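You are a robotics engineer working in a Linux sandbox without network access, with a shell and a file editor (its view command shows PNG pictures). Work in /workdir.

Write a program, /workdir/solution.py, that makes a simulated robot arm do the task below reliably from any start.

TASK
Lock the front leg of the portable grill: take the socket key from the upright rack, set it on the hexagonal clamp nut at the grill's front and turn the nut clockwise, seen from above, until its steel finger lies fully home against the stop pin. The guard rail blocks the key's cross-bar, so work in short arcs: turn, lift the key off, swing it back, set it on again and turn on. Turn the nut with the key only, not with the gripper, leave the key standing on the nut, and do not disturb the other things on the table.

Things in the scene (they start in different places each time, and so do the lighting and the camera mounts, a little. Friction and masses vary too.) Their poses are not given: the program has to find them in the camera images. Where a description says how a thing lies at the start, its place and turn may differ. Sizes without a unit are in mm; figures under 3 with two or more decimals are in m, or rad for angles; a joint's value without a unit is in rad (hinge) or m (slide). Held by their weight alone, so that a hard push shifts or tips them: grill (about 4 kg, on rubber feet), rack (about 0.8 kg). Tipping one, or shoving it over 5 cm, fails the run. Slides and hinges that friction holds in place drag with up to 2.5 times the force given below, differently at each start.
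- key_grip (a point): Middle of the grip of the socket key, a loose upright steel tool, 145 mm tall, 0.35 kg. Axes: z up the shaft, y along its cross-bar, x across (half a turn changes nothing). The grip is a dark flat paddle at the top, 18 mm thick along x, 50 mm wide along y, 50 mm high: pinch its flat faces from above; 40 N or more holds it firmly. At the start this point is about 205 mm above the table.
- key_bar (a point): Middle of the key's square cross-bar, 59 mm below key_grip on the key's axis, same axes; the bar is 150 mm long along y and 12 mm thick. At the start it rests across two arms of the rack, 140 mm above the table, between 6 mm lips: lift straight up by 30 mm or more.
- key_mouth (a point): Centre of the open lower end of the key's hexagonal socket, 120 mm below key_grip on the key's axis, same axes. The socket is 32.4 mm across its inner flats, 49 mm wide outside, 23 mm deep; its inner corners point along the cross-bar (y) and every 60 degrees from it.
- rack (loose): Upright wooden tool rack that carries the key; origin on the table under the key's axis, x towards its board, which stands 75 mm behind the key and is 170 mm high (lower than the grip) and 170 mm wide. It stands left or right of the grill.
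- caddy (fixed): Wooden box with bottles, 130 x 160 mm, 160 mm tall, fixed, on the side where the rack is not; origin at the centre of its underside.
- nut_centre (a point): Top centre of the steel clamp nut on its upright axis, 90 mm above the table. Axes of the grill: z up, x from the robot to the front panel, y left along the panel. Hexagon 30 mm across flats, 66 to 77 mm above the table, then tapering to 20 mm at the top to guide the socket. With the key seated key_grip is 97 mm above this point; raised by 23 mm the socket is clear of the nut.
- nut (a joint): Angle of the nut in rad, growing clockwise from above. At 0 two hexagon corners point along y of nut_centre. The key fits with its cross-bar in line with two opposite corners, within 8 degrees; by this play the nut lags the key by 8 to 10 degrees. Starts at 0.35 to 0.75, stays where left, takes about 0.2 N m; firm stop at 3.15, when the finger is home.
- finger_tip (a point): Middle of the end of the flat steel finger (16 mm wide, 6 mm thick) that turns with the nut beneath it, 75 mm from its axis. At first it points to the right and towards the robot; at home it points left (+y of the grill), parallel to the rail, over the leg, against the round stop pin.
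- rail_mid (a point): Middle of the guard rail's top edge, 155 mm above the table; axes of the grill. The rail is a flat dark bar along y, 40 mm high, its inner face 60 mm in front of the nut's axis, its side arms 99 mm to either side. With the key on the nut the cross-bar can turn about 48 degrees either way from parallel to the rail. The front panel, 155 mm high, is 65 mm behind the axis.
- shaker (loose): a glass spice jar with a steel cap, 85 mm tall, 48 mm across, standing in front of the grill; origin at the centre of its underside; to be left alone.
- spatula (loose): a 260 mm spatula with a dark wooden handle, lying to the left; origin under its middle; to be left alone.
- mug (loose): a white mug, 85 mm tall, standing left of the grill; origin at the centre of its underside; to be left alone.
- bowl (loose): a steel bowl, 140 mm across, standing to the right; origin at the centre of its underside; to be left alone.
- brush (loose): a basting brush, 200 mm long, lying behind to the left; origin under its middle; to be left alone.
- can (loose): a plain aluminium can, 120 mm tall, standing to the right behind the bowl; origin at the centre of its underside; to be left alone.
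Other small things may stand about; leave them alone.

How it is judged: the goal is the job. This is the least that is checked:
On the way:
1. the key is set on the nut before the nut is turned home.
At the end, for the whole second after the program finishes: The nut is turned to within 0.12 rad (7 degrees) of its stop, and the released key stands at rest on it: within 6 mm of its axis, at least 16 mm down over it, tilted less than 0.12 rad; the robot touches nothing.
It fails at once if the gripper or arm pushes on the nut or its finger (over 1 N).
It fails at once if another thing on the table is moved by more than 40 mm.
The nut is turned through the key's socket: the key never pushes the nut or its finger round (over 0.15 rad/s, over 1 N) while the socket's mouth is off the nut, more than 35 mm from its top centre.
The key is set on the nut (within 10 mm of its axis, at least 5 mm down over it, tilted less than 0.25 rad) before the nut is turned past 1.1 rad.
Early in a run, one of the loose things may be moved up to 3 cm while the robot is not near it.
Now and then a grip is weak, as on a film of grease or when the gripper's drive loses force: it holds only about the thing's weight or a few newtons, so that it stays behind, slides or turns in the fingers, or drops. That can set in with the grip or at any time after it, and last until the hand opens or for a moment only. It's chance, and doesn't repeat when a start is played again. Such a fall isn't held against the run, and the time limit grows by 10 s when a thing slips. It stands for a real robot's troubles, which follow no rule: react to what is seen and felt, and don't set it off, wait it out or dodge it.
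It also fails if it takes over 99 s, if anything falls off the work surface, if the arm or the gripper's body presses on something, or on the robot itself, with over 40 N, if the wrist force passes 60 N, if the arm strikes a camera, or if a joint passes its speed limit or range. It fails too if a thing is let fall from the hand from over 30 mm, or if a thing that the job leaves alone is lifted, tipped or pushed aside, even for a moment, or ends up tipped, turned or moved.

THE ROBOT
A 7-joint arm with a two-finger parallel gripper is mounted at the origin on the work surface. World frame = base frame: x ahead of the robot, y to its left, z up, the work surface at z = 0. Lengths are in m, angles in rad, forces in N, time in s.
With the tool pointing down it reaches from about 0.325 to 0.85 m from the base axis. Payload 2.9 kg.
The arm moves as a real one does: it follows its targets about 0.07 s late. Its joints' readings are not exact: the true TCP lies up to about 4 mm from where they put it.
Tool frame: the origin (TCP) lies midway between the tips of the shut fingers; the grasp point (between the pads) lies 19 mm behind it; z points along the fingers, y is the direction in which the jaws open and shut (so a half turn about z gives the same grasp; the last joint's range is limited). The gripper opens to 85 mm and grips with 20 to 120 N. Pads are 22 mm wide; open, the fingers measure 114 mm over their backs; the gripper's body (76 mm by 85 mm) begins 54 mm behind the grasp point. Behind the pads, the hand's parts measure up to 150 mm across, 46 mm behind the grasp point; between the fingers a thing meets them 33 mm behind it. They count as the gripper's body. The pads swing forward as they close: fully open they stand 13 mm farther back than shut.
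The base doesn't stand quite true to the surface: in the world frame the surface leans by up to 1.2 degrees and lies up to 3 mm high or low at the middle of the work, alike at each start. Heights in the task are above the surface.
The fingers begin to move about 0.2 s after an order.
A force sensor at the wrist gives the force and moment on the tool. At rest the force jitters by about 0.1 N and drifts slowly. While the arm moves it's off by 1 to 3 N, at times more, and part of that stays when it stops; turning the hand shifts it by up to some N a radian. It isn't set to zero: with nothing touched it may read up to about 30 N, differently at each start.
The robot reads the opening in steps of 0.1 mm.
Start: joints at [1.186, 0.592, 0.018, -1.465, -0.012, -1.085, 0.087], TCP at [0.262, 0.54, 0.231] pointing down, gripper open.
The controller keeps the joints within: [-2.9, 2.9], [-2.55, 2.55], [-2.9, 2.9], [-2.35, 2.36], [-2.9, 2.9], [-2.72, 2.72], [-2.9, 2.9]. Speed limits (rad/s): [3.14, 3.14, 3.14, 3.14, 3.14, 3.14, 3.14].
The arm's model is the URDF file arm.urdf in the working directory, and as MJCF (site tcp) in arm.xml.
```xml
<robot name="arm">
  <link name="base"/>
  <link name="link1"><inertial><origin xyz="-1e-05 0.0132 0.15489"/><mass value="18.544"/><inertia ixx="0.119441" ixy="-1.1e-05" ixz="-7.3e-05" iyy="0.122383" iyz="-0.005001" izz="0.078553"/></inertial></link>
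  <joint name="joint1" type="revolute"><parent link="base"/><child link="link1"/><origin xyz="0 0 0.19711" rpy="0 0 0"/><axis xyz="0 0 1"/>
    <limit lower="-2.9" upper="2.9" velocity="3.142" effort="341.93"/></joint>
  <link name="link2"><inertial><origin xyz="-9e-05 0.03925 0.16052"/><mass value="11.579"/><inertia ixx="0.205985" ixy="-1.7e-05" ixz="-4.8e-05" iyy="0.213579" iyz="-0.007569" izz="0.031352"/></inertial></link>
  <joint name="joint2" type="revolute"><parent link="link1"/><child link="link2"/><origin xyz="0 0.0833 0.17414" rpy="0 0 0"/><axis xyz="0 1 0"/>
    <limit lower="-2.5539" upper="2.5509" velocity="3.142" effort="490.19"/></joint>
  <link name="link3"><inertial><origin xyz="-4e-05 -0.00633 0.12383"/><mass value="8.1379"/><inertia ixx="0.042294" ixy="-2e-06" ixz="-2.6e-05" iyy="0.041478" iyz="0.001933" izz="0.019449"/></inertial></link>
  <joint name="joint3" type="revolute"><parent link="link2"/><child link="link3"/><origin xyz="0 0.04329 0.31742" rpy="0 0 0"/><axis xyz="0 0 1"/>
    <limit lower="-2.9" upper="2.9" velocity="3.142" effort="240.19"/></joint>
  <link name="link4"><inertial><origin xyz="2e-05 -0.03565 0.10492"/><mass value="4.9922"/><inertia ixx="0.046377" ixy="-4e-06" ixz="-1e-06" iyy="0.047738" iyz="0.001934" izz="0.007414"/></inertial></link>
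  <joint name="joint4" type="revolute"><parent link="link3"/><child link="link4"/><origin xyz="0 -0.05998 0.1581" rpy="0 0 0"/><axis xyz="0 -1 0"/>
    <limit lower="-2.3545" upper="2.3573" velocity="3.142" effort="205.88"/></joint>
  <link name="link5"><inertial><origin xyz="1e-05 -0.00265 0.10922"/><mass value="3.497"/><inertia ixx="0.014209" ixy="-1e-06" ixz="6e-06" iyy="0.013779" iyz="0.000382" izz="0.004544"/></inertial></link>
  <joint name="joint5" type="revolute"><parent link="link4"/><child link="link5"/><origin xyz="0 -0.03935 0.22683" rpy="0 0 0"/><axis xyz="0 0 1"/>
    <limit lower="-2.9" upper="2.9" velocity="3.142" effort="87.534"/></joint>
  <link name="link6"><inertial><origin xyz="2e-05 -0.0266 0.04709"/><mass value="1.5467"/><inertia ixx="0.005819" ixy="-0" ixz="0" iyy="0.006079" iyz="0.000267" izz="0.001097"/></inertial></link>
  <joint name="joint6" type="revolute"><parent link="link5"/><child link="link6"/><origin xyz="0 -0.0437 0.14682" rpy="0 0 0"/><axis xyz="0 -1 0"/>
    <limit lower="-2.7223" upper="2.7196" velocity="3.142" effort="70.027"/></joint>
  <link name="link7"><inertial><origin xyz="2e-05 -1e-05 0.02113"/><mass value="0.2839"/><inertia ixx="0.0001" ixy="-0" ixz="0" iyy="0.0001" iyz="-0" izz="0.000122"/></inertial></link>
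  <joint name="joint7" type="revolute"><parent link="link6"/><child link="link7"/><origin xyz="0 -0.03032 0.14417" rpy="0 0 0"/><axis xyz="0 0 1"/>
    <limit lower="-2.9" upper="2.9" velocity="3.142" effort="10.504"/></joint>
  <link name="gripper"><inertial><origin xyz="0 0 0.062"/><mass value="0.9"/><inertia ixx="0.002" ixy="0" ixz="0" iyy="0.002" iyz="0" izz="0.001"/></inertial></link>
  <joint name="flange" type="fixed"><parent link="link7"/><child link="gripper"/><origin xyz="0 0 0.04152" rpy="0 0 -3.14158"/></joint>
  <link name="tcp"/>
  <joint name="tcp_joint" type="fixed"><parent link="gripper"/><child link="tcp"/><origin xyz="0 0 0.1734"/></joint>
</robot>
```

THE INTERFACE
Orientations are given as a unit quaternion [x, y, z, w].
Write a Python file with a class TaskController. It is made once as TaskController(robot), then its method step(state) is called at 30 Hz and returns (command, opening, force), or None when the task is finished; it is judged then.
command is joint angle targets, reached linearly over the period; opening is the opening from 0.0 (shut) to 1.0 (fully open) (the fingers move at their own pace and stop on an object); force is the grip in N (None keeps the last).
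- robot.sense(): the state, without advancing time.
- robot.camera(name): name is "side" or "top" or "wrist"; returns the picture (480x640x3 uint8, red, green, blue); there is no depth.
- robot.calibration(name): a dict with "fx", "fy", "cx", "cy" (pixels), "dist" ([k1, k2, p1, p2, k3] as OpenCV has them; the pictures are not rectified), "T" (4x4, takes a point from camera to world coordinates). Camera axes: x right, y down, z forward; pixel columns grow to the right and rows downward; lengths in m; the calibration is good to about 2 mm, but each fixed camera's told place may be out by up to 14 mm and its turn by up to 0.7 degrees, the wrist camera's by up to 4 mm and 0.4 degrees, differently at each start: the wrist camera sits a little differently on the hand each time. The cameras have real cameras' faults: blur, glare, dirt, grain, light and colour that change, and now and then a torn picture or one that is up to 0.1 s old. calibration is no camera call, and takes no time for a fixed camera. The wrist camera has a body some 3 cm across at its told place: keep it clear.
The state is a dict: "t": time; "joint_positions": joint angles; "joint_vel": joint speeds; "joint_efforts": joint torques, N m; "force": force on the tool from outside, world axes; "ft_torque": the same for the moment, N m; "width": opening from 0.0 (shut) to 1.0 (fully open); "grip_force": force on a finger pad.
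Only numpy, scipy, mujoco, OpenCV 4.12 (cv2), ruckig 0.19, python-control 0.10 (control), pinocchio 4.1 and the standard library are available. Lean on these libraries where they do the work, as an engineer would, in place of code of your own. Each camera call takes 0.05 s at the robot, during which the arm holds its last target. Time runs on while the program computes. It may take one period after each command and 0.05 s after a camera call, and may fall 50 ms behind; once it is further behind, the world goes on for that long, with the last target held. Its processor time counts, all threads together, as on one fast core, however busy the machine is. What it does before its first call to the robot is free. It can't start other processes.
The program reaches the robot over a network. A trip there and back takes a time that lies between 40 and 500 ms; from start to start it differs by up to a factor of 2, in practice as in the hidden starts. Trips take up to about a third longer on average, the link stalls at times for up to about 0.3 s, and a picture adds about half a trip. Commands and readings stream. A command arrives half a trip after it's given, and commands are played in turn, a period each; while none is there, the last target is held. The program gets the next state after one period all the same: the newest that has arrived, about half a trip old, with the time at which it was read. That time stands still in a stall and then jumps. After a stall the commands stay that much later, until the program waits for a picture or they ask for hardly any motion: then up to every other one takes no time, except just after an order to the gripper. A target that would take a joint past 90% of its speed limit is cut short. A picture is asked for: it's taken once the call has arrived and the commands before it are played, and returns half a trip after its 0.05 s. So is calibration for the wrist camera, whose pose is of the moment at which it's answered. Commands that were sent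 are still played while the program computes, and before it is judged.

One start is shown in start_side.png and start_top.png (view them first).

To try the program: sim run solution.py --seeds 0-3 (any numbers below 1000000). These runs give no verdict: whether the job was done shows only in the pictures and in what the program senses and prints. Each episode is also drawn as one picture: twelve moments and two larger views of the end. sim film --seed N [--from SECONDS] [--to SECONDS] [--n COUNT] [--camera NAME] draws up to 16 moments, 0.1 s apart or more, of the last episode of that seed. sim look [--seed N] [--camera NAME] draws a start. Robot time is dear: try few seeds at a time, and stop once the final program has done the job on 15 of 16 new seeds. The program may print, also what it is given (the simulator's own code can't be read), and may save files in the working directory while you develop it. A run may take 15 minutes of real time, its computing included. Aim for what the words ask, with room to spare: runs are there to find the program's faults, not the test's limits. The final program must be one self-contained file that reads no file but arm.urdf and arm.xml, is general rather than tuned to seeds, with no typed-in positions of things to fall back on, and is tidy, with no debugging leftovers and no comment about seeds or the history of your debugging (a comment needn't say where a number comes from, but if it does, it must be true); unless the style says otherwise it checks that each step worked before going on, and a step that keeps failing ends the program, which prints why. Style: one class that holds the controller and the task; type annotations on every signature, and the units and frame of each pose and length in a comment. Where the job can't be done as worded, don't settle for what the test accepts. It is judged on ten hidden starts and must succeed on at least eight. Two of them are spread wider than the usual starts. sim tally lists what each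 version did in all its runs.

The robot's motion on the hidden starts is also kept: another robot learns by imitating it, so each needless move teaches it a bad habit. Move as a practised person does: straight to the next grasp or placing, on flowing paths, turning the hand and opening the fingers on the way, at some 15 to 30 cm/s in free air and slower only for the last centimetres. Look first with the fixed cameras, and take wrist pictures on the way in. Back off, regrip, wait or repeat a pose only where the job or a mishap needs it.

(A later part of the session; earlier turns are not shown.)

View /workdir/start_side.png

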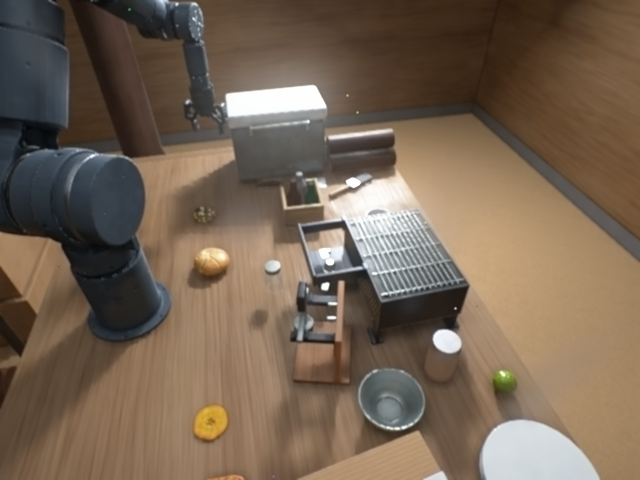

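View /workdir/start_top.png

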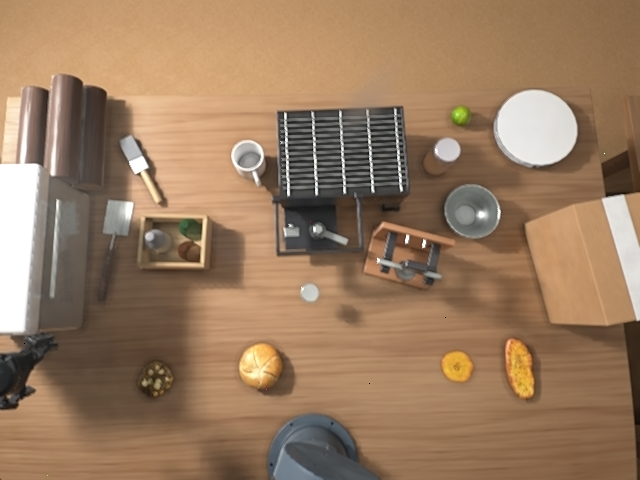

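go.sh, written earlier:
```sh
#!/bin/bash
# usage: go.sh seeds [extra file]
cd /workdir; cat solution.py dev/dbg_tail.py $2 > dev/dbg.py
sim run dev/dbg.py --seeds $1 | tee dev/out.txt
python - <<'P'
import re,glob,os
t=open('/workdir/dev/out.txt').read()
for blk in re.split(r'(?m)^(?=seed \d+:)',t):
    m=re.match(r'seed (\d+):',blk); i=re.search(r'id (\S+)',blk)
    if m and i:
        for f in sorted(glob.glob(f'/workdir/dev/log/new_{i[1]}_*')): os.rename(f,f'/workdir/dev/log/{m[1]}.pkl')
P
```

```bash
cd /workdir/dev; sed -i "s/fw=8,fl=75/fw=8,fl=80/; s/fw=.3,fl=.3,/fw=.3,/; s/fz=65/fz=63/" ba.py; python ba.py | grep -o "'\(fz\|fl\|fw\|colz\|colr\|pz\|lz\)': '[^']*'\|('nut.*"
cd /workdir; python - <<'E'
s=open('solution.py').read()
def rep(a,b):
    global s
    assert s.count(a)==1,(s.count(a),a); s=s.replace(a,b)
def between(a,b,new):
    global s
    i=s.index(a); j=s.index(b,i); s=s[:i]+new+s[j:]
between("# Heights above","# The servos",'''# Heights of the socket's mouth above the table (m).
SEATED = 0.067                      # standing on the nut
ENTERING = 0.094                    # just over the nut's top
CLEAR = 0.102                       # while the key swings back
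IN_RACK = 0.085
CARRY = 0.222                       # clears the rack even if the key slides down in the fingers
LOOK_RISE = 0.095                   # the open hand looks at the key from this far above its grasp (m)

# Angles of the nut and the cross-bar (rad).
HOME = 3.15
FLAT = np.pi / 3                    # the socket fits once in this angle
PLAY = np.radians(9)                # free turn of the socket either way
LAG = np.radians(14)                # the nut trails the key by the play and some give
HOME_LAG = np.radians(21)           # presses the finger home; the socket rides over at about 25 degrees
ARC = np.radians(41)                # the bar stays within this; it would meet the rail at 48 degrees

# Speeds (m/s); a turn counts as a path of LEVER m per rad.
FAST, NEAR, SLOW, FEEL, TURN = 0.28, 0.16, 0.035, 0.007, 0.13
LEVER = 0.12

''')
between("INTEGRATOR_SPEED =","# Parts of the wrist",'''INTEGRATOR_SPEED = 0.3              # rad/s
INTEGRATOR_LOAD = 5.0               # N on the tool, above which it rests too

GRIP_FORCE = 70.0                   # N
GRIP_WIDTH = 0.205                  # the opening with the paddle between the pads
SEAT_FORCE = 5.0                    # N up the key that count as contact
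JAM_FORCE = 14.0                    # N up the key that count as an obstacle
STOP_TORQUE = 0.15                  # N m above the nut's drag that count as its stop
SENSOR_TO_MOUTH = 0.29              # m
SIDE_STIFFNESS = 8000.0             # N/m, of the held key's mouth

''')
rep("# until an integrator, which works only while all joints are slow, has taken the friction up.","# until an integrator has taken the friction up. That works only while all joints are slow.")
between("        self.grill = np.eye(4)","        self.job =",'''        self.mount_checked = False
        self.rack = np.eye(4)
        self.grill = np.eye(4)
        self.axis_felt = False               # whether self.grill has been corrected by touch
        self.nut = 0.55                      # rad; until it is seen, the middle of its starting range
        # Pose of the key in the tool frame: as intended (the paddle's middle, 0.120 m above the
        # mouth, at the grasp point, 0.019 m behind the TCP), and as it is. Moves steer the latter.
        self.grasp = np.array([[0, 1, 0, 0], [1, 0, 0, 0], [0, 0, -1, 0.120 - 0.019], [0, 0, 0, 1.0]])
        self.held = self.grasp.copy()
        self.bar_offset = 0.0                # rad: pi if the key's y axis points right, else 0
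        self.bias: Optional[Array] = None    # wrist sensor with nothing touched (N, N m; tool frame)
''')
between("        self.state = state\n","        try:",'''        self.state = state
        if self.bias is None:
            self.joints = np.array(state["joint_positions"])
            self._tare()
        before = self.joints
''')
between("    def _run(self)","    # ------------------------------------------------------------------ poses",'''    def _run(self) -> Steps:
        """The whole task. Whenever the hand has let go, a look decides what is left to do."""
        key = yield from self._approach(self._survey())
        for _ in range(5):
            yield from self._use_key(key)
            key = yield from self._let_go_and_look()
            if self._stands_on_nut(key) and self.nut > HOME - 0.05:
                print(f"Done at {self.state['t']:.1f} s: the key stands on the nut, at {self.nut:.2f} rad.")
                return
        raise RuntimeError("the nut is not home after five grips of the key")

    def _survey(self) -> list[Array]:
        """Find the grill in the fixed cameras; returns where the rack may stand, likeliest first."""
        grills, racks = [], []
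        for name in ("top", "side", "top"):
            view = self._view(self.robot.camera(name), self.robot.calibration(name))
            grills += self._scan(view, self.shapes["grill"], 0.45)
            racks += self._scan(view, self.shapes["rack"], 1.1)
            grills.sort(key=lambda found: -found[0])
            racks.sort(key=lambda found: -found[0])
            if grills[0][0] > 0.45 and racks[0][0] > 0.35:
                break
        if grills[0][0] < 0.3:
            raise RuntimeError("the fixed cameras do not show the grill")
        self.grill = grills[0][1]
        self.lens = self.robot.calibration("wrist")
        self.mount = np.linalg.inv(self._tcp(self.robot.sense()["joint_positions"])) @ self.lens["T"]
        places: list[Array] = []
        for _, rack in racks:
            if all(np.linalg.norm(rack[:2, 3] - other[:2, 3]) > 0.05 for other in places + [self.grill]):
                places.append(rack)
        return places[:4]

    def _approach(self, racks: Sequence[Array]) -> Steps:
        """Bring the open hand over the rack; returns the key's pose as the wrist camera sees it."""
        for rack in racks:
            hover = self._reachable(rack @ self._shift(z=IN_RACK + LOOK_RISE))
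            rise = self._pose()
            rise[2, 3] = hover[2, 3] + 0.01
            yield from self._move([rise, *self._around_base(rise, hover), hover])
            for _ in range(2):
                view = yield from self._wrist_view(OPEN_HAND)
                self._check_mount(view)
                key = self._find_racked_key(view, rack)
                if key is not None:
                    return key
        raise RuntimeError("the wrist camera finds no rack with a key")

    def _use_key(self, key: Array) -> Steps:
        """Grip the key and ratchet the nut, until it is home or the key needs a fresh grip."""
        if not (yield from self._grip(key)):
            return
        seated = self._stands_on_nut(key)
        if not seated and not (yield from self._carry()):
            return
        for _ in range(7):
            if not seated:
                if not (yield from self._look_at_nut()):
                    return
                seated = yield from self._set_on()
            if not self._firm() or (seated and self._askew()):
                return
            if seated and (yield from self._turn()):
                return
            if not (yield from self._lift_off()):
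                return
            seated = False
        yield from self._set_on()

    def _grip(self, key: Array) -> Steps:
        """Come down over the paddle and pinch it; returns whether it is held."""
        self.opening = 0.55
        key = self._reachable(key) if not self._stands_on_nut(key) else self._like_hand(key)
        self.bar_offset = 0.0 if key[:3, 1] @ self.grill[:3, 1] > 0 else np.pi
        self._tare()
        if not (yield from self._move([key @ self._shift(z=0.085), key @ self._shift(z=0.05), key], NEAR,
                                      guard=lambda: self._load()[2] > JAM_FORCE)):
            return False
        self.opening = 0.0
        yield from self._wait(50, self._firm)
        # The pads centre and square the key; only its place between them remains as it was seen.
        offset = self._vector(self._tcp(self.state["joint_positions"]) @ self.grasp, key)
        self.held = self.grasp @ self._shift(y=offset[1], z=offset[2])
        return self._firm()

    def _carry(self) -> Steps:
        """Lift the key out and carry it to above the nut; returns whether it is still in the hand."""
        lift = CARRY - self._pose()[2, 3]
        top = self._turned(0.0, lift)
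        over = self._on_nut(self._entry_angle(), CARRY)
        return (yield from self._move(
            [self._turned(0.0, lift * 0.55), top, *self._around_base(top, over),
             self._on_nut(self._entry_angle(), CARRY - 0.02)], guard=self._empty))

    def _look_at_nut(self) -> Steps:
        """Measure grill, nut and the key's place in the hand; returns whether it is still there."""
        for _ in range(3):
            view = yield from self._wrist_view(SHUT_HAND)
            if self._empty():
                return False
            self._tare()
            cover = [(self.shapes["key"], self._find_held_key(view))]
            grill = self._find_grill(view, cover)
            if grill is not None and (self._find_finger(view, grill, cover) or self.axis_felt):
                return True
        raise RuntimeError("the wrist camera does not show the nut and its finger")

    def _set_on(self) -> Steps:
        """Lower the socket over the nut until it is felt to sit; returns whether it does."""
        entry, height = self._entry_angle(), self._height()
        feel_from = SEATED + (0.001 if self.axis_felt else 0.002)
        waypoints = [self._on_nut(entry, level) for level in
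                     (0.7 * height + 0.3 * ENTERING, min(height, ENTERING)) if level > feel_from]
        stages = [(ENTERING - feel_from, SLOW), (0.011, FEEL)]
        limit = lambda: SEAT_FORCE if self._height(measured=True) < SEATED + 0.004 else JAM_FORCE
        yield from self._move(waypoints + [self._on_nut(entry, feel_from), self._on_nut(entry, feel_from - 0.011)],
                              NEAR, stages, lambda: self._load()[2] > limit() or self._empty(), comply=True)
        if self._empty() or self._height(measured=True) > SEATED + 0.008:
            self.axis_felt = False
            return False
        if self._load()[2] > SEAT_FORCE:
            mouth = (self._tcp(self.state["joint_positions"]) @ self.held)[:3, 3]
            mouth[:2] += self._side_force() / SIDE_STIFFNESS
            self.grill[:3, 3] = mouth - SEATED * self.grill[:3, 2]
            self.axis_felt = True
        return True

    def _turn(self) -> Steps:
        """Make one stroke; returns True if the key is to be let go: at the stop, or on a weak grip."""
        bar = self._bar_angle()
        aligned = bar + (self.nut - bar + FLAT / 2) % FLAT - FLAT / 2
        at_home = aligned + HOME - self.nut
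        last = at_home + HOME_LAG < ARC + 0.02
        end = at_home + HOME_LAG if last else ARC
        torques: list[tuple[float, float]] = []  # the bar's angle (rad) and the torque there (N m)

        def weak() -> bool:
            """Note the torque, and watch the grip."""
            torques.append((self._bar_angle(measured=True), self._load()[5]))
            return not self._firm()

        if end > bar:
            stages = [(0.14 * LEVER, SLOW)] if last else []
            if not (yield from self._move([self._turned(end - bar)], TURN, stages, weak, comply=True)):
                return True
            self.nut = min(HOME, self.nut + max(0.0, end - aligned - LAG))
        if not last:
            return False
        yield from self._move([self._turned(PLAY / 2 - HOME_LAG)], TURN / 2, guard=weak)
        drag = max([torque for angle, torque in torques if angle < at_home + PLAY], default=0.0)
        return max(torque for _, torque in torques) > drag + STOP_TORQUE or not self._firm()

    def _lift_off(self) -> Steps:
        """Lift the socket off the nut and swing it back; returns whether the grip has held."""
        back, lift = self._entry_angle() - self._bar_angle(), max(CLEAR - self._height(), 0.015)
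        ease = max(back, -LAG)
        return (yield from self._move(
            [self._turned(ease, lift * 0.65), self._turned(ease + 0.2 * (back - ease), lift),
             self._turned(back, lift)], TURN * 1.3, guard=lambda: not self._pinching()))

    def _let_go_and_look(self) -> Steps:
        """Open the hand, raise it and return the key's pose; on the nut, the finger is seen too."""
        self.opening = 1.0
        if not self._empty():
            yield from self._wait(40, lambda: self.state["width"] > GRIP_WIDTH + 0.05)
        self.held = self.grasp.copy()
        here = self._pose()
        at_rack = (np.linalg.norm(here[:2, 3] - self.rack[:2, 3])
                   < np.linalg.norm(here[:2, 3] - self.grill[:2, 3]))
        if at_rack:
            hover = self._like_hand(self.rack @ self._shift(z=IN_RACK + LOOK_RISE))
        else:
            hover = self._on_nut(self._bar_angle(), SEATED + LOOK_RISE)
        yield from self._move([here @ self._shift(z=0.7 * max(hover[2, 3] - here[2, 3], 0.0)), hover])
        for _ in range(2):
            view = yield from self._wrist_view(OPEN_HAND)
            key = self._find_racked_key(view, self.rack) if at_rack else self._find_key_on_nut(view)
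            if key is not None:
                return key
        raise RuntimeError("the key has left the hand and is neither in the rack nor on the nut")

    def _entry_angle(self) -> float:
        """The bar's angle (rad) at which the socket fits the nut and leaves the longest stroke."""
        if self._height() < SEATED + 0.008 and self._askew():
            return self._bar_angle()
        reach = ARC + PLAY / 2
        return max((self.nut + reach) % FLAT - reach, -ARC)

    def _stands_on_nut(self, key: Array) -> bool:
        """Whether a key at this pose is right down over the nut."""
        offset = self._vector(self.grill, key)
        return bool(np.hypot(*offset[:2]) < 0.008 and offset[2] < SEATED + 0.007
                    and key[:3, 2] @ self.grill[:3, 2] > np.cos(0.12))

    def _empty(self) -> bool:
        """Whether the fingers have closed on nothing."""
        return self.state["width"] < GRIP_WIDTH / 2

    def _pinching(self) -> bool:
        """Whether the pads lie flat on the paddle."""
        return abs(self.state["width"] - GRIP_WIDTH) < 0.025

    def _firm(self) -> bool:
        """Whether they also press on it as they should."""
        return self._pinching() and self.state["grip_force"] > 0.5 * GRIP_FORCE

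    def _askew(self) -> bool:
        """Whether the key has slid or tipped in the fingers."""
        offset = self._vector(self.grasp, self.held)
        return bool(np.linalg.norm(offset[:3]) > 0.007 or np.linalg.norm(offset[3:]) > 0.04)

    # ------------------------------------------------------------------ finding things

    def _check_mount(self, view: View) -> None:
        """Correct the wrist camera's place on the hand, once, by where the open pads appear."""
        if self.mount_checked:
            return
        pads = {**view, "mask": self._mask(BESIDE_PADS)}
        grid = self._grid(x=(0.006, 0.001), y=(0.006, 0.001), z=(0.003, 0.003))
        pose = self._search(pads, self.shapes["pads"], view["tcp"], grid)[1]
        pose, match = self._fit(pads, self.shapes["pads"], pose, (0.002, 0.002), (5, 3, 2, 2))
        if match > 0.5:
            self.mount, self.mount_checked = np.linalg.inv(pose) @ view["T"], True
            view["T"] = view["tcp"] @ self.mount

    def _find_racked_key(self, view: View, rack: Array) -> Optional[Array]:
        """The pose of the key in a rack that stands within 6 cm of the given pose, if there is one."""
        shape = self.shapes["rack"]
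        rack = self._search(view, shape, rack, self._grid(x=(0.06, 0.004), y=(0.06, 0.004)))[1]
        grid = self._grid(x=(0.004, 0.002), y=(0.004, 0.002), rz=(0.12, 0.03))
        rack, rack_match = self._fit(view, shape, self._search(view, shape, rack, grid)[1],
                                     (0.006, 0.03), (8, 5, 3))
        key, match = self._fit(view, self.shapes["key"], rack @ self._shift(z=IN_RACK), (0.003, 0.01), (4, 2, 2))
        if min(match, rack_match) < 0.45:
            return None
        self.rack = rack
        return key

    def _find_held_key(self, view: View) -> Array:
        """The held key's pose; self.held is changed if it has clearly slid or tipped in the fingers."""
        shape, expected = self.shapes["key"], view["tcp"] @ self.held
        spread = ((0.001, 0.002, 0.003), (0.01, 0.002, 0.004))
        pose, match = self._fit(view, shape, expected, spread, (5, 3, 2))
        pivot = self._shift(z=0.120)
        grid = self._grid(y=(0.009, 0.003), z=(0.028, 0.004), rx=(0.24, 0.03))
        grid = pivot @ grid @ np.linalg.inv(pivot) @ self._shift(z=-0.02)
        moved = self._search(view, shape, view["tcp"] @ self.grasp, grid)[1]
        moved, moved_match = self._fit(view, shape, moved, spread, (5, 3, 2))
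        if moved_match > match + 0.12:
            pose = moved
        change = self._vector(expected, pose)
        if np.linalg.norm(change[:3]) < 0.007 and abs(change[3]) < 0.035:
            return expected
        self.held = np.linalg.inv(view["tcp"]) @ pose
        return pose

    def _find_grill(self, view: View, cover: Sequence[tuple[Shape, Array]]) -> Optional[Array]:
        """The grill's pose in this view, if it shows. It replaces self.grill, unless that is known
        better by touch and has not been shifted since."""
        shape, pose = self.shapes["grill"], self.grill
        reach = 0.012 if self.axis_felt else 0.052
        pose = self._search(view, shape, pose, self._grid(x=(reach, 0.004), y=(reach, 0.004)), cover)[1]
        grid = self._grid(x=(0.004, 0.002), y=(0.004, 0.002), rz=(0.06, 0.02))
        pose, match = self._fit(view, shape, self._search(view, shape, pose, grid, cover)[1],
                                (0.006, 0.03), (8, 5, 3, 2), cover)
        if match < 0.5:
            return None
        if not self.axis_felt or np.linalg.norm(pose[:2, 3] - self.grill[:2, 3]) > 0.006:
            self.grill, self.axis_felt = pose.copy(), False
        return pose

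    def _find_finger(self, view: View, grill: Array, cover: Sequence[tuple[Shape, Array]]) -> bool:
        """Update the nut's angle from its finger; False, and no change, if that doesn't show."""
        finger, cover = self.shapes["finger"], [*cover, (self.shapes["grill"], grill)]
        angles = np.arange(0.1, HOME + 0.04, 0.02)
        poses = grill @ np.array([self._shift(yaw=-angle) for angle in angles])
        hidden = self._hidden(view, self._apply(poses, finger["points"]).reshape(-1, 3), cover)
        seen = ~hidden.reshape(len(angles), -1) & (finger["faces"][:, 1, 2] > 0)
        scores = (self._edge_scores(view, finger, poses) * seen).sum(1)
        best = (scores + 2.0 * (abs(angles - self.nut) < 0.25)).argmax()
        pose, match = self._fit(view, finger, poses[best], (1e-5, (1e-5, 1e-5, 0.05)), (4, 2, 2), cover)
        if scores[best] < 5.0 or match < 0.35:
            return False
        self.nut = float(angles[best] - self._vector(poses[best], pose)[5])
        return True

    def _find_key_on_nut(self, view: View) -> Optional[Array]:
        """The pose of the key that stands on the nut, if it does; also looks at grill and finger."""
        shape = self.shapes["key"]
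        grid = self._grid(x=(0.004, 0.004), y=(0.004, 0.004), z=(0.012, 0.006), rz=(1.5, 0.04))
        key = self._search(view, shape, self._on_nut(0.0, SEATED + 0.012), grid)[1]
        key, match = self._fit(view, shape, key, (0.004, 0.03), (6, 4, 2, 2))
        grill = self._find_grill(view, [(shape, key)])
        if match < 0.45 or grill is None:
            return None
        self._find_finger(view, grill, [(shape, key)])
        return key

''')
between("    def _pose(self)","    def _on_nut",'''    def _pose(self, measured: bool = False) -> Array:
        """The pose of the key, or of where it will be in the hand: as commanded or as last read."""
        return self._tcp(self.state["joint_positions"] if measured else self.joints) @ self.held

    def _height(self, measured: bool = False) -> float:
        """The height of the mouth (m, grill frame)."""
        return float(self._vector(self.grill, self._pose(measured))[2])

    def _bar_angle(self, measured: bool = False) -> float:
        """The angle of the cross-bar to the rail (rad)."""
        x, y, _ = self._on_nut(0.0, 0.0)[:3, :3].T @ self._pose(measured)[:3, 1]
        return float(np.arctan2(x, y))

''')
rep("    def _around_base(",'''    def _like_hand(self, key: Array) -> Array:
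        """The key's pose or its half turn, whichever the hand is nearer to."""
        return key if key[:3, 1] @ self._pose()[:3, 1] > 0 else key @ self._shift(yaw=np.pi)

    def _around_base(''')
rep("if abs(speeds).max() < INTEGRATOR_SPEED:","if abs(speeds).max() < INTEGRATOR_SPEED and np.linalg.norm(self._load()[:3]) < INTEGRATOR_LOAD:")
between("    def _timing(","        planner, leg",'''    def _timing(length: float, speed: float, stages: Sequence[tuple[float, float]]) -> Array:
        """Distances (m) along a path, one per period. It ends with the given slower stages, each a
        length (m) and a speed (m/s)."""
        legs, end, end_speed = [], length, 0.0
        for stage_length, stage_speed in [*reversed(stages), (length, speed)]:
            if end > 0.002 or not legs:
                legs.insert(0, (end, end_speed, stage_speed))
            end, end_speed = end - stage_length, stage_speed
''')
between("    def _move(self,","        start = self._pose()",'''    def _move(self, waypoints: Sequence[Array], speed: float = FAST,
              stages: Sequence[tuple[float, float]] = (), guard: Optional[Callable[[], bool]] = None,
              comply: bool = False) -> Steps:
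        """Take the key's frame to the last waypoint on a curve that rounds off the others.

        speed (m/s) and stages are as for _timing. With comply, the path gives way to side forces.
        Returns False if guard ended the move early.
        """
''')
rep("speed, slow), 3,","speed, stages), 3,")
between("        give = np.zeros(3)","    def _wrench",'''        give = np.zeros(2)                   # m, world x and y
        for pose in start @ self._matrix(samples):
            if guard is not None and guard():
                return False
            if comply:
                force = self._side_force()
                size = np.linalg.norm(force) + 1e-6
                give += force / size * min(4e-4 * max(size - 2.5, 0.0), 0.005) * PERIOD
                give = np.clip(give, -0.004, 0.004)
            pose[:2, 3] += give
            self.joints = self._solve(pose, self.joints)
            yield
        return True

    def _wait(self, periods: int, until: Callable[[], bool] = lambda: False) -> Steps:
        """Hold still for some periods, or until a condition is met."""
        for _ in range(periods):
            if until():
                return
            yield

''')
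rep("    # ------------------------------------------------------------------ models",'''    def _side_force(self) -> Array:
        """The force on the mouth (N, world x and y), read from the moment, which is much steadier."""
        moment = self._load()[3:]
        return np.array([-moment[1], moment[0]]) / SENSOR_TO_MOUTH

    # ------------------------------------------------------------------ models''')
between("    def _calibrate_mount","    def _project","")
between("    def _outline(self","    def _edge_scores",'''    def _visible(self, view: View, shape: Shape, pose: Array,
                 cover: Sequence[tuple[Shape, Array]] = ()) -> Shape:
        """The points that show at this pose and lie on the silhouette of their prism."""
        eye = (np.linalg.inv(pose) @ view["T"])[:3, 3]
        facing = np.einsum("ijk,ik->ij", shape["faces"], eye - shape["points"])
        keep = np.flatnonzero(facing[:, 0] * facing[:, 1] < 0)
        keep = keep[~self._hidden(view, self._apply(pose, shape["points"][keep]), [(shape, pose), *cover])]
        return {"points": shape["points"][keep], "along": shape["along"][keep]}

''')
rep("yield from self._wait(5)","yield from self._wait(6)")
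rep("box(-7.8, 7.8, -75, -15, 61, 66.5)","box(-7.8, 7.8, -80, -10, 60, 64.5)")
rep("disc(0, 0, 21.5, 63, 65.5)","disc(0, 0, 21.5, 63, 66)")
rep("        return sorted(found, key=lambda candidate: -candidate[0])","        return found")
rep("Scores and poses, best first, of","Scores and poses of")
open('solution.py','w').write(s)
E
dev/go.sh 2-3; python dev/an.py 2 3
```

View /workdir/dev/plot2.png

View /workdir/dev/m.png

```text
'pz': '58.7+-0.4'
'lz': '61.9+-0.7'
'colr': '21.5+-0.1'
'colz': '65.0+-0.6'
'fz': '66.9+-0.5'
'fw': '7.6+-0.1'
'fl': '79.4+-0.3'
('nut', 0) [554.8325] 
('nut', 1) [501.6511] 
seed 2: ran (29.13 s, 0.48 s of it while the program computed)
  peaks (forces smoothed over 0.04 s; joint_speed as a share of its limit): {'wrist_N': 32.7, 'joint_speed': 0.45}
  printed:
    Done at 27.6 s: the key stands on the nut, at 3.15 rad.
    id 0.326602
seed 3: ran (36.18 s, 0.62 s of it while the program computed)
  peaks (forces smoothed over 0.04 s; joint_speed as a share of its limit): {'wrist_N': 39.0, 'joint_speed': 0.45}
  printed:
    Done at 34.6 s: the key stands on the nut, at 3.15 rad.
    id 0.354932
seed 2 drawn, picture: /workdir/pics/film_11_2.png
seed 3 drawn, picture: /workdir/pics/film_11_3.png
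2 run
== seed 2
1 t=5.0 pads   m=0.92 n=39 d=[-0.3 -0.4 -1.  -0.   0.   0.1] abs=[-3.3  0.6 -1.  -0.   0.   0.1]
1 t=5.0 rack   m=0.68 n=176 d=[ 1.5 -1.3 -0.4 -0.7 -0.7 -0.5] abs=[ 354.9 -291.4   -0.4   -0.8   -0.6  -26.5]
1 t=5.0 key    m=0.86 n=104 d=[-0.3  0.5 -0.4  0.1  0.2  0.2] abs=[ -7.9  -5.1 -97.1  -0.6  -0.5   1.5]
2 t=9.6 key    m=0.74 n=62 d=[ 0.6  0.9  1.1  0.1 -0.   0.1] abs=[ 0.6  0.4  3.2  0.1 -0.   0.1]
2 t=9.6 key    m=0.75 n=61 d=[ 0.4 -1.9 -4.2 -0.5 -0.   0. ] abs=[ 0.4  2.4  3.8  1.2 -0.   0. ]
2 t=9.6 grill  m=0.83 n=226 d=[ 1.5 -1.8 -0.1 -1.1 -1.   0.3] abs=[580.5  -6.4  -0.1  -1.1  -0.9  -8.4]
2 t=9.6 finger m=0.98 n=46 d=[ 0.   0.  -0.  -0.  -0.   0.7] abs=[580.5  -6.4  -0.1  -0.8  -1.2 -43.2]
3 t=15.9 key    m=0.72 n=61 d=[ 0.5  0.7  1.5  0.  -0.  -0. ] abs=[ 0.5  0.3  3.6  0.  -0.  -0. ]
3 t=15.9 key    m=0.71 n=59 d=[ 0.2  0.4 -0.6  0.4 -0.   0. ] abs=[ 0.2 -0.8  7.4 -1.3 -0.   0. ]
3 t=15.9 grill  m=0.84 n=188 d=[ 0.5 -1.9  2.6 -0.4  0.   0.1] abs=[580.9  -6.4  -0.2  -1.5  -0.9  -8.4]
3 t=15.9 finger m=0.97 n=40 d=[ 0.   0.   0.  -0.   0.   0.9] abs=[580.9  -6.4  -0.2  -0.6  -1.9 -93.4]
4 t=21.3 key    m=0.76 n=62 d=[ 0.7  0.9  0.4  0.2 -0.  -0. ] abs=[ 0.7  0.4  2.4  0.2 -0.  -0. ]
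4 t=21.3 key    m=0.61 n=61 d=[ 0.3 -0.7 -0.  -0.3 -0.   0. ] abs=[ 0.3  3.5  8.   1.4 -0.   0. ]
4 t=21.3 grill  m=0.80 n=187 d=[-0.8 -0.9  2.5 -0.4 -0.   0.1] abs=[581.   -6.6  -0.3  -1.6  -0.9  -8.3]
4 t=21.3 finger m=1.00 n=27 d=[-0. -0.  0.  0. -0.  0.] abs=[ 581.    -6.6   -0.3    0.5   -2.4 -153.8]
5 t=27.6 key    m=0.73 n=107 d=[ 1.6  0.  -5.8  0.2 -0.4  1.5] abs=[  0.3  -0.8 -98.4   0.   -0.2   0.9]
5 t=27.6 grill  m=0.74 n=257 d=[0.2 1.  1.8 0.1 0.4 0.1] abs=[580.   -6.6  -1.   -1.   -0.5  -8.3]
5 t=27.6 finger m=0.94 n=17 d=[-0.  -0.   0.   0.  -0.  -1.6] abs=[580.   -6.6  -1.   -0.8   1.5 171.3]
cpu [0.28, 0.03, 0.08, 0.08, 0.08, 0.12]
== seed 3
1 t=5.3 pads   m=0.86 n=43 d=[ 0.   0.2 -0.1  0.  -0.  -0. ] abs=[ 0.   0.2 -3.1  0.  -0.  -0. ]
1 t=5.3 rack   m=0.74 n=181 d=[-3.3 -1.8 -1.5 -0.9  1.5 -0.8] abs=[ 282.9 -310.2   -1.5   -0.6    1.7  -25. ]
1 t=5.3 key    m=0.67 n=106 d=[ 0.2  0.6 -1.   0.3 -0.3 -0.2] abs=[ -6.2  10.5 -97.9  -0.6   1.2  -1. ]
2 t=10.2 key    m=0.68 n=64 d=[ 0.7  0.3 -0.8  0.2 -0.   0.1] abs=[ 0.7 -0.5  0.8  0.2 -0.   0.1]
2 t=10.2 key    m=0.62 n=59 d=[ 0.7 -0.8 -0.7  0.  -0.   0. ] abs=[ 0.7 -0.8  7.3  0.  -0.   0. ]
2 t=10.2 grill  m=0.88 n=214 d=[ 1.1 -1.1  0.9 -0.9 -0.5  0.1] abs=[591.9 -80.8   0.9  -0.9  -0.5   1.9]
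2 t=10.2 finger m=1.00 n=38 d=[ 0.  -0.   0.   0.   0.   0.8] abs=[591.9 -80.8   0.9  -0.7  -0.8 -31.8]
3 t=17.0 key    m=0.62 n=61 d=[ 0.4 -0.1  1.5 -0.1  0.   0. ] abs=[ 0.4 -0.9  3.1 -0.1  0.   0. ]
3 t=17.0 key    m=0.69 n=61 d=[ 0.3 -1.2 -2.5 -0.3 -0.   0.1] abs=[ 0.3 -1.2  5.5 -0.3 -0.   0.1]
3 t=17.0 grill  m=0.87 n=185 d=[-0.2 -1.7  3.  -0.9 -0.4  0.1] abs=[593.7 -80.9  -0.6  -1.8  -0.9   2. ]
3 t=17.0 finger m=0.90 n=39 d=[ 0.  -0.   0.   0.   0.   0.2] abs=[593.7 -80.9  -0.6  -0.8  -2.1 -82.6]
4 t=22.6 key    m=0.67 n=61 d=[ 0.6 -0.3  0.1 -0.1 -0.  -0. ] abs=[ 0.6 -1.1  1.7 -0.1 -0.  -0. ]
4 t=22.6 key    m=0.56 n=61 d=[ 0.6 -1.  -1.9 -0.2 -0.   0.1] abs=[ 0.6 -1.   6.1 -0.2 -0.   0.1]
4 t=22.6 grill  m=0.89 n=187 d=[ 0.3 -1.8  2.1 -1.  -0.5  0.1] abs=[594.  -81.1  -1.5  -1.9  -1.1   1.9]
4 t=22.6 finger m=0.92 n=26 d=[ 0.  -0.   0.   0.   0.  -0.8] abs=[ 594.   -81.1   -1.5    0.6   -2.8 -143.2]
5 t=28.8 key    m=0.84 n=108 d=[-0.1 -0.6  1.1 -0.2 -0.3  0.6] abs=[ -1.   -1.1 -96.1  -0.2  -0.2  -0.2]
5 t=28.8 grill  m=0.81 n=254 d=[-1.5 -0.2  2.7  0.   0.5 -0. ] abs=[590.2 -80.4  -0.9  -0.9  -0.    1.8]
5 t=28.8 finger m=0.64 n=23 d=[-0. -0.  0.  0. -0. -1.] abs=[ 590.2  -80.4   -0.9    0.    -1.3 -175.6]
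6 t=34.6 key    m=0.86 n=106 d=[-0.3 -0.2  0.6 -0.1 -0.4 -0.1] abs=[ -1.7   0.9 -96.7  -0.1  -0.3   1.5]
6 t=34.6 grill  m=0.82 n=255 d=[-1.8 -0.1  2.2  0.1  0.6  0. ] abs=[589.9 -80.3  -1.4  -0.8   0.    1.9]
6 t=34.6 finger m=0.94 n=17 d=[ 0.  -0.   0.   0.   0.  -0.5] abs=[ 589.9  -80.3   -1.4   -0.1   -1.2 -178.6]
cpu [0.29, 0.05, 0.09, 0.07, 0.08, 0.12, 0.12]
```

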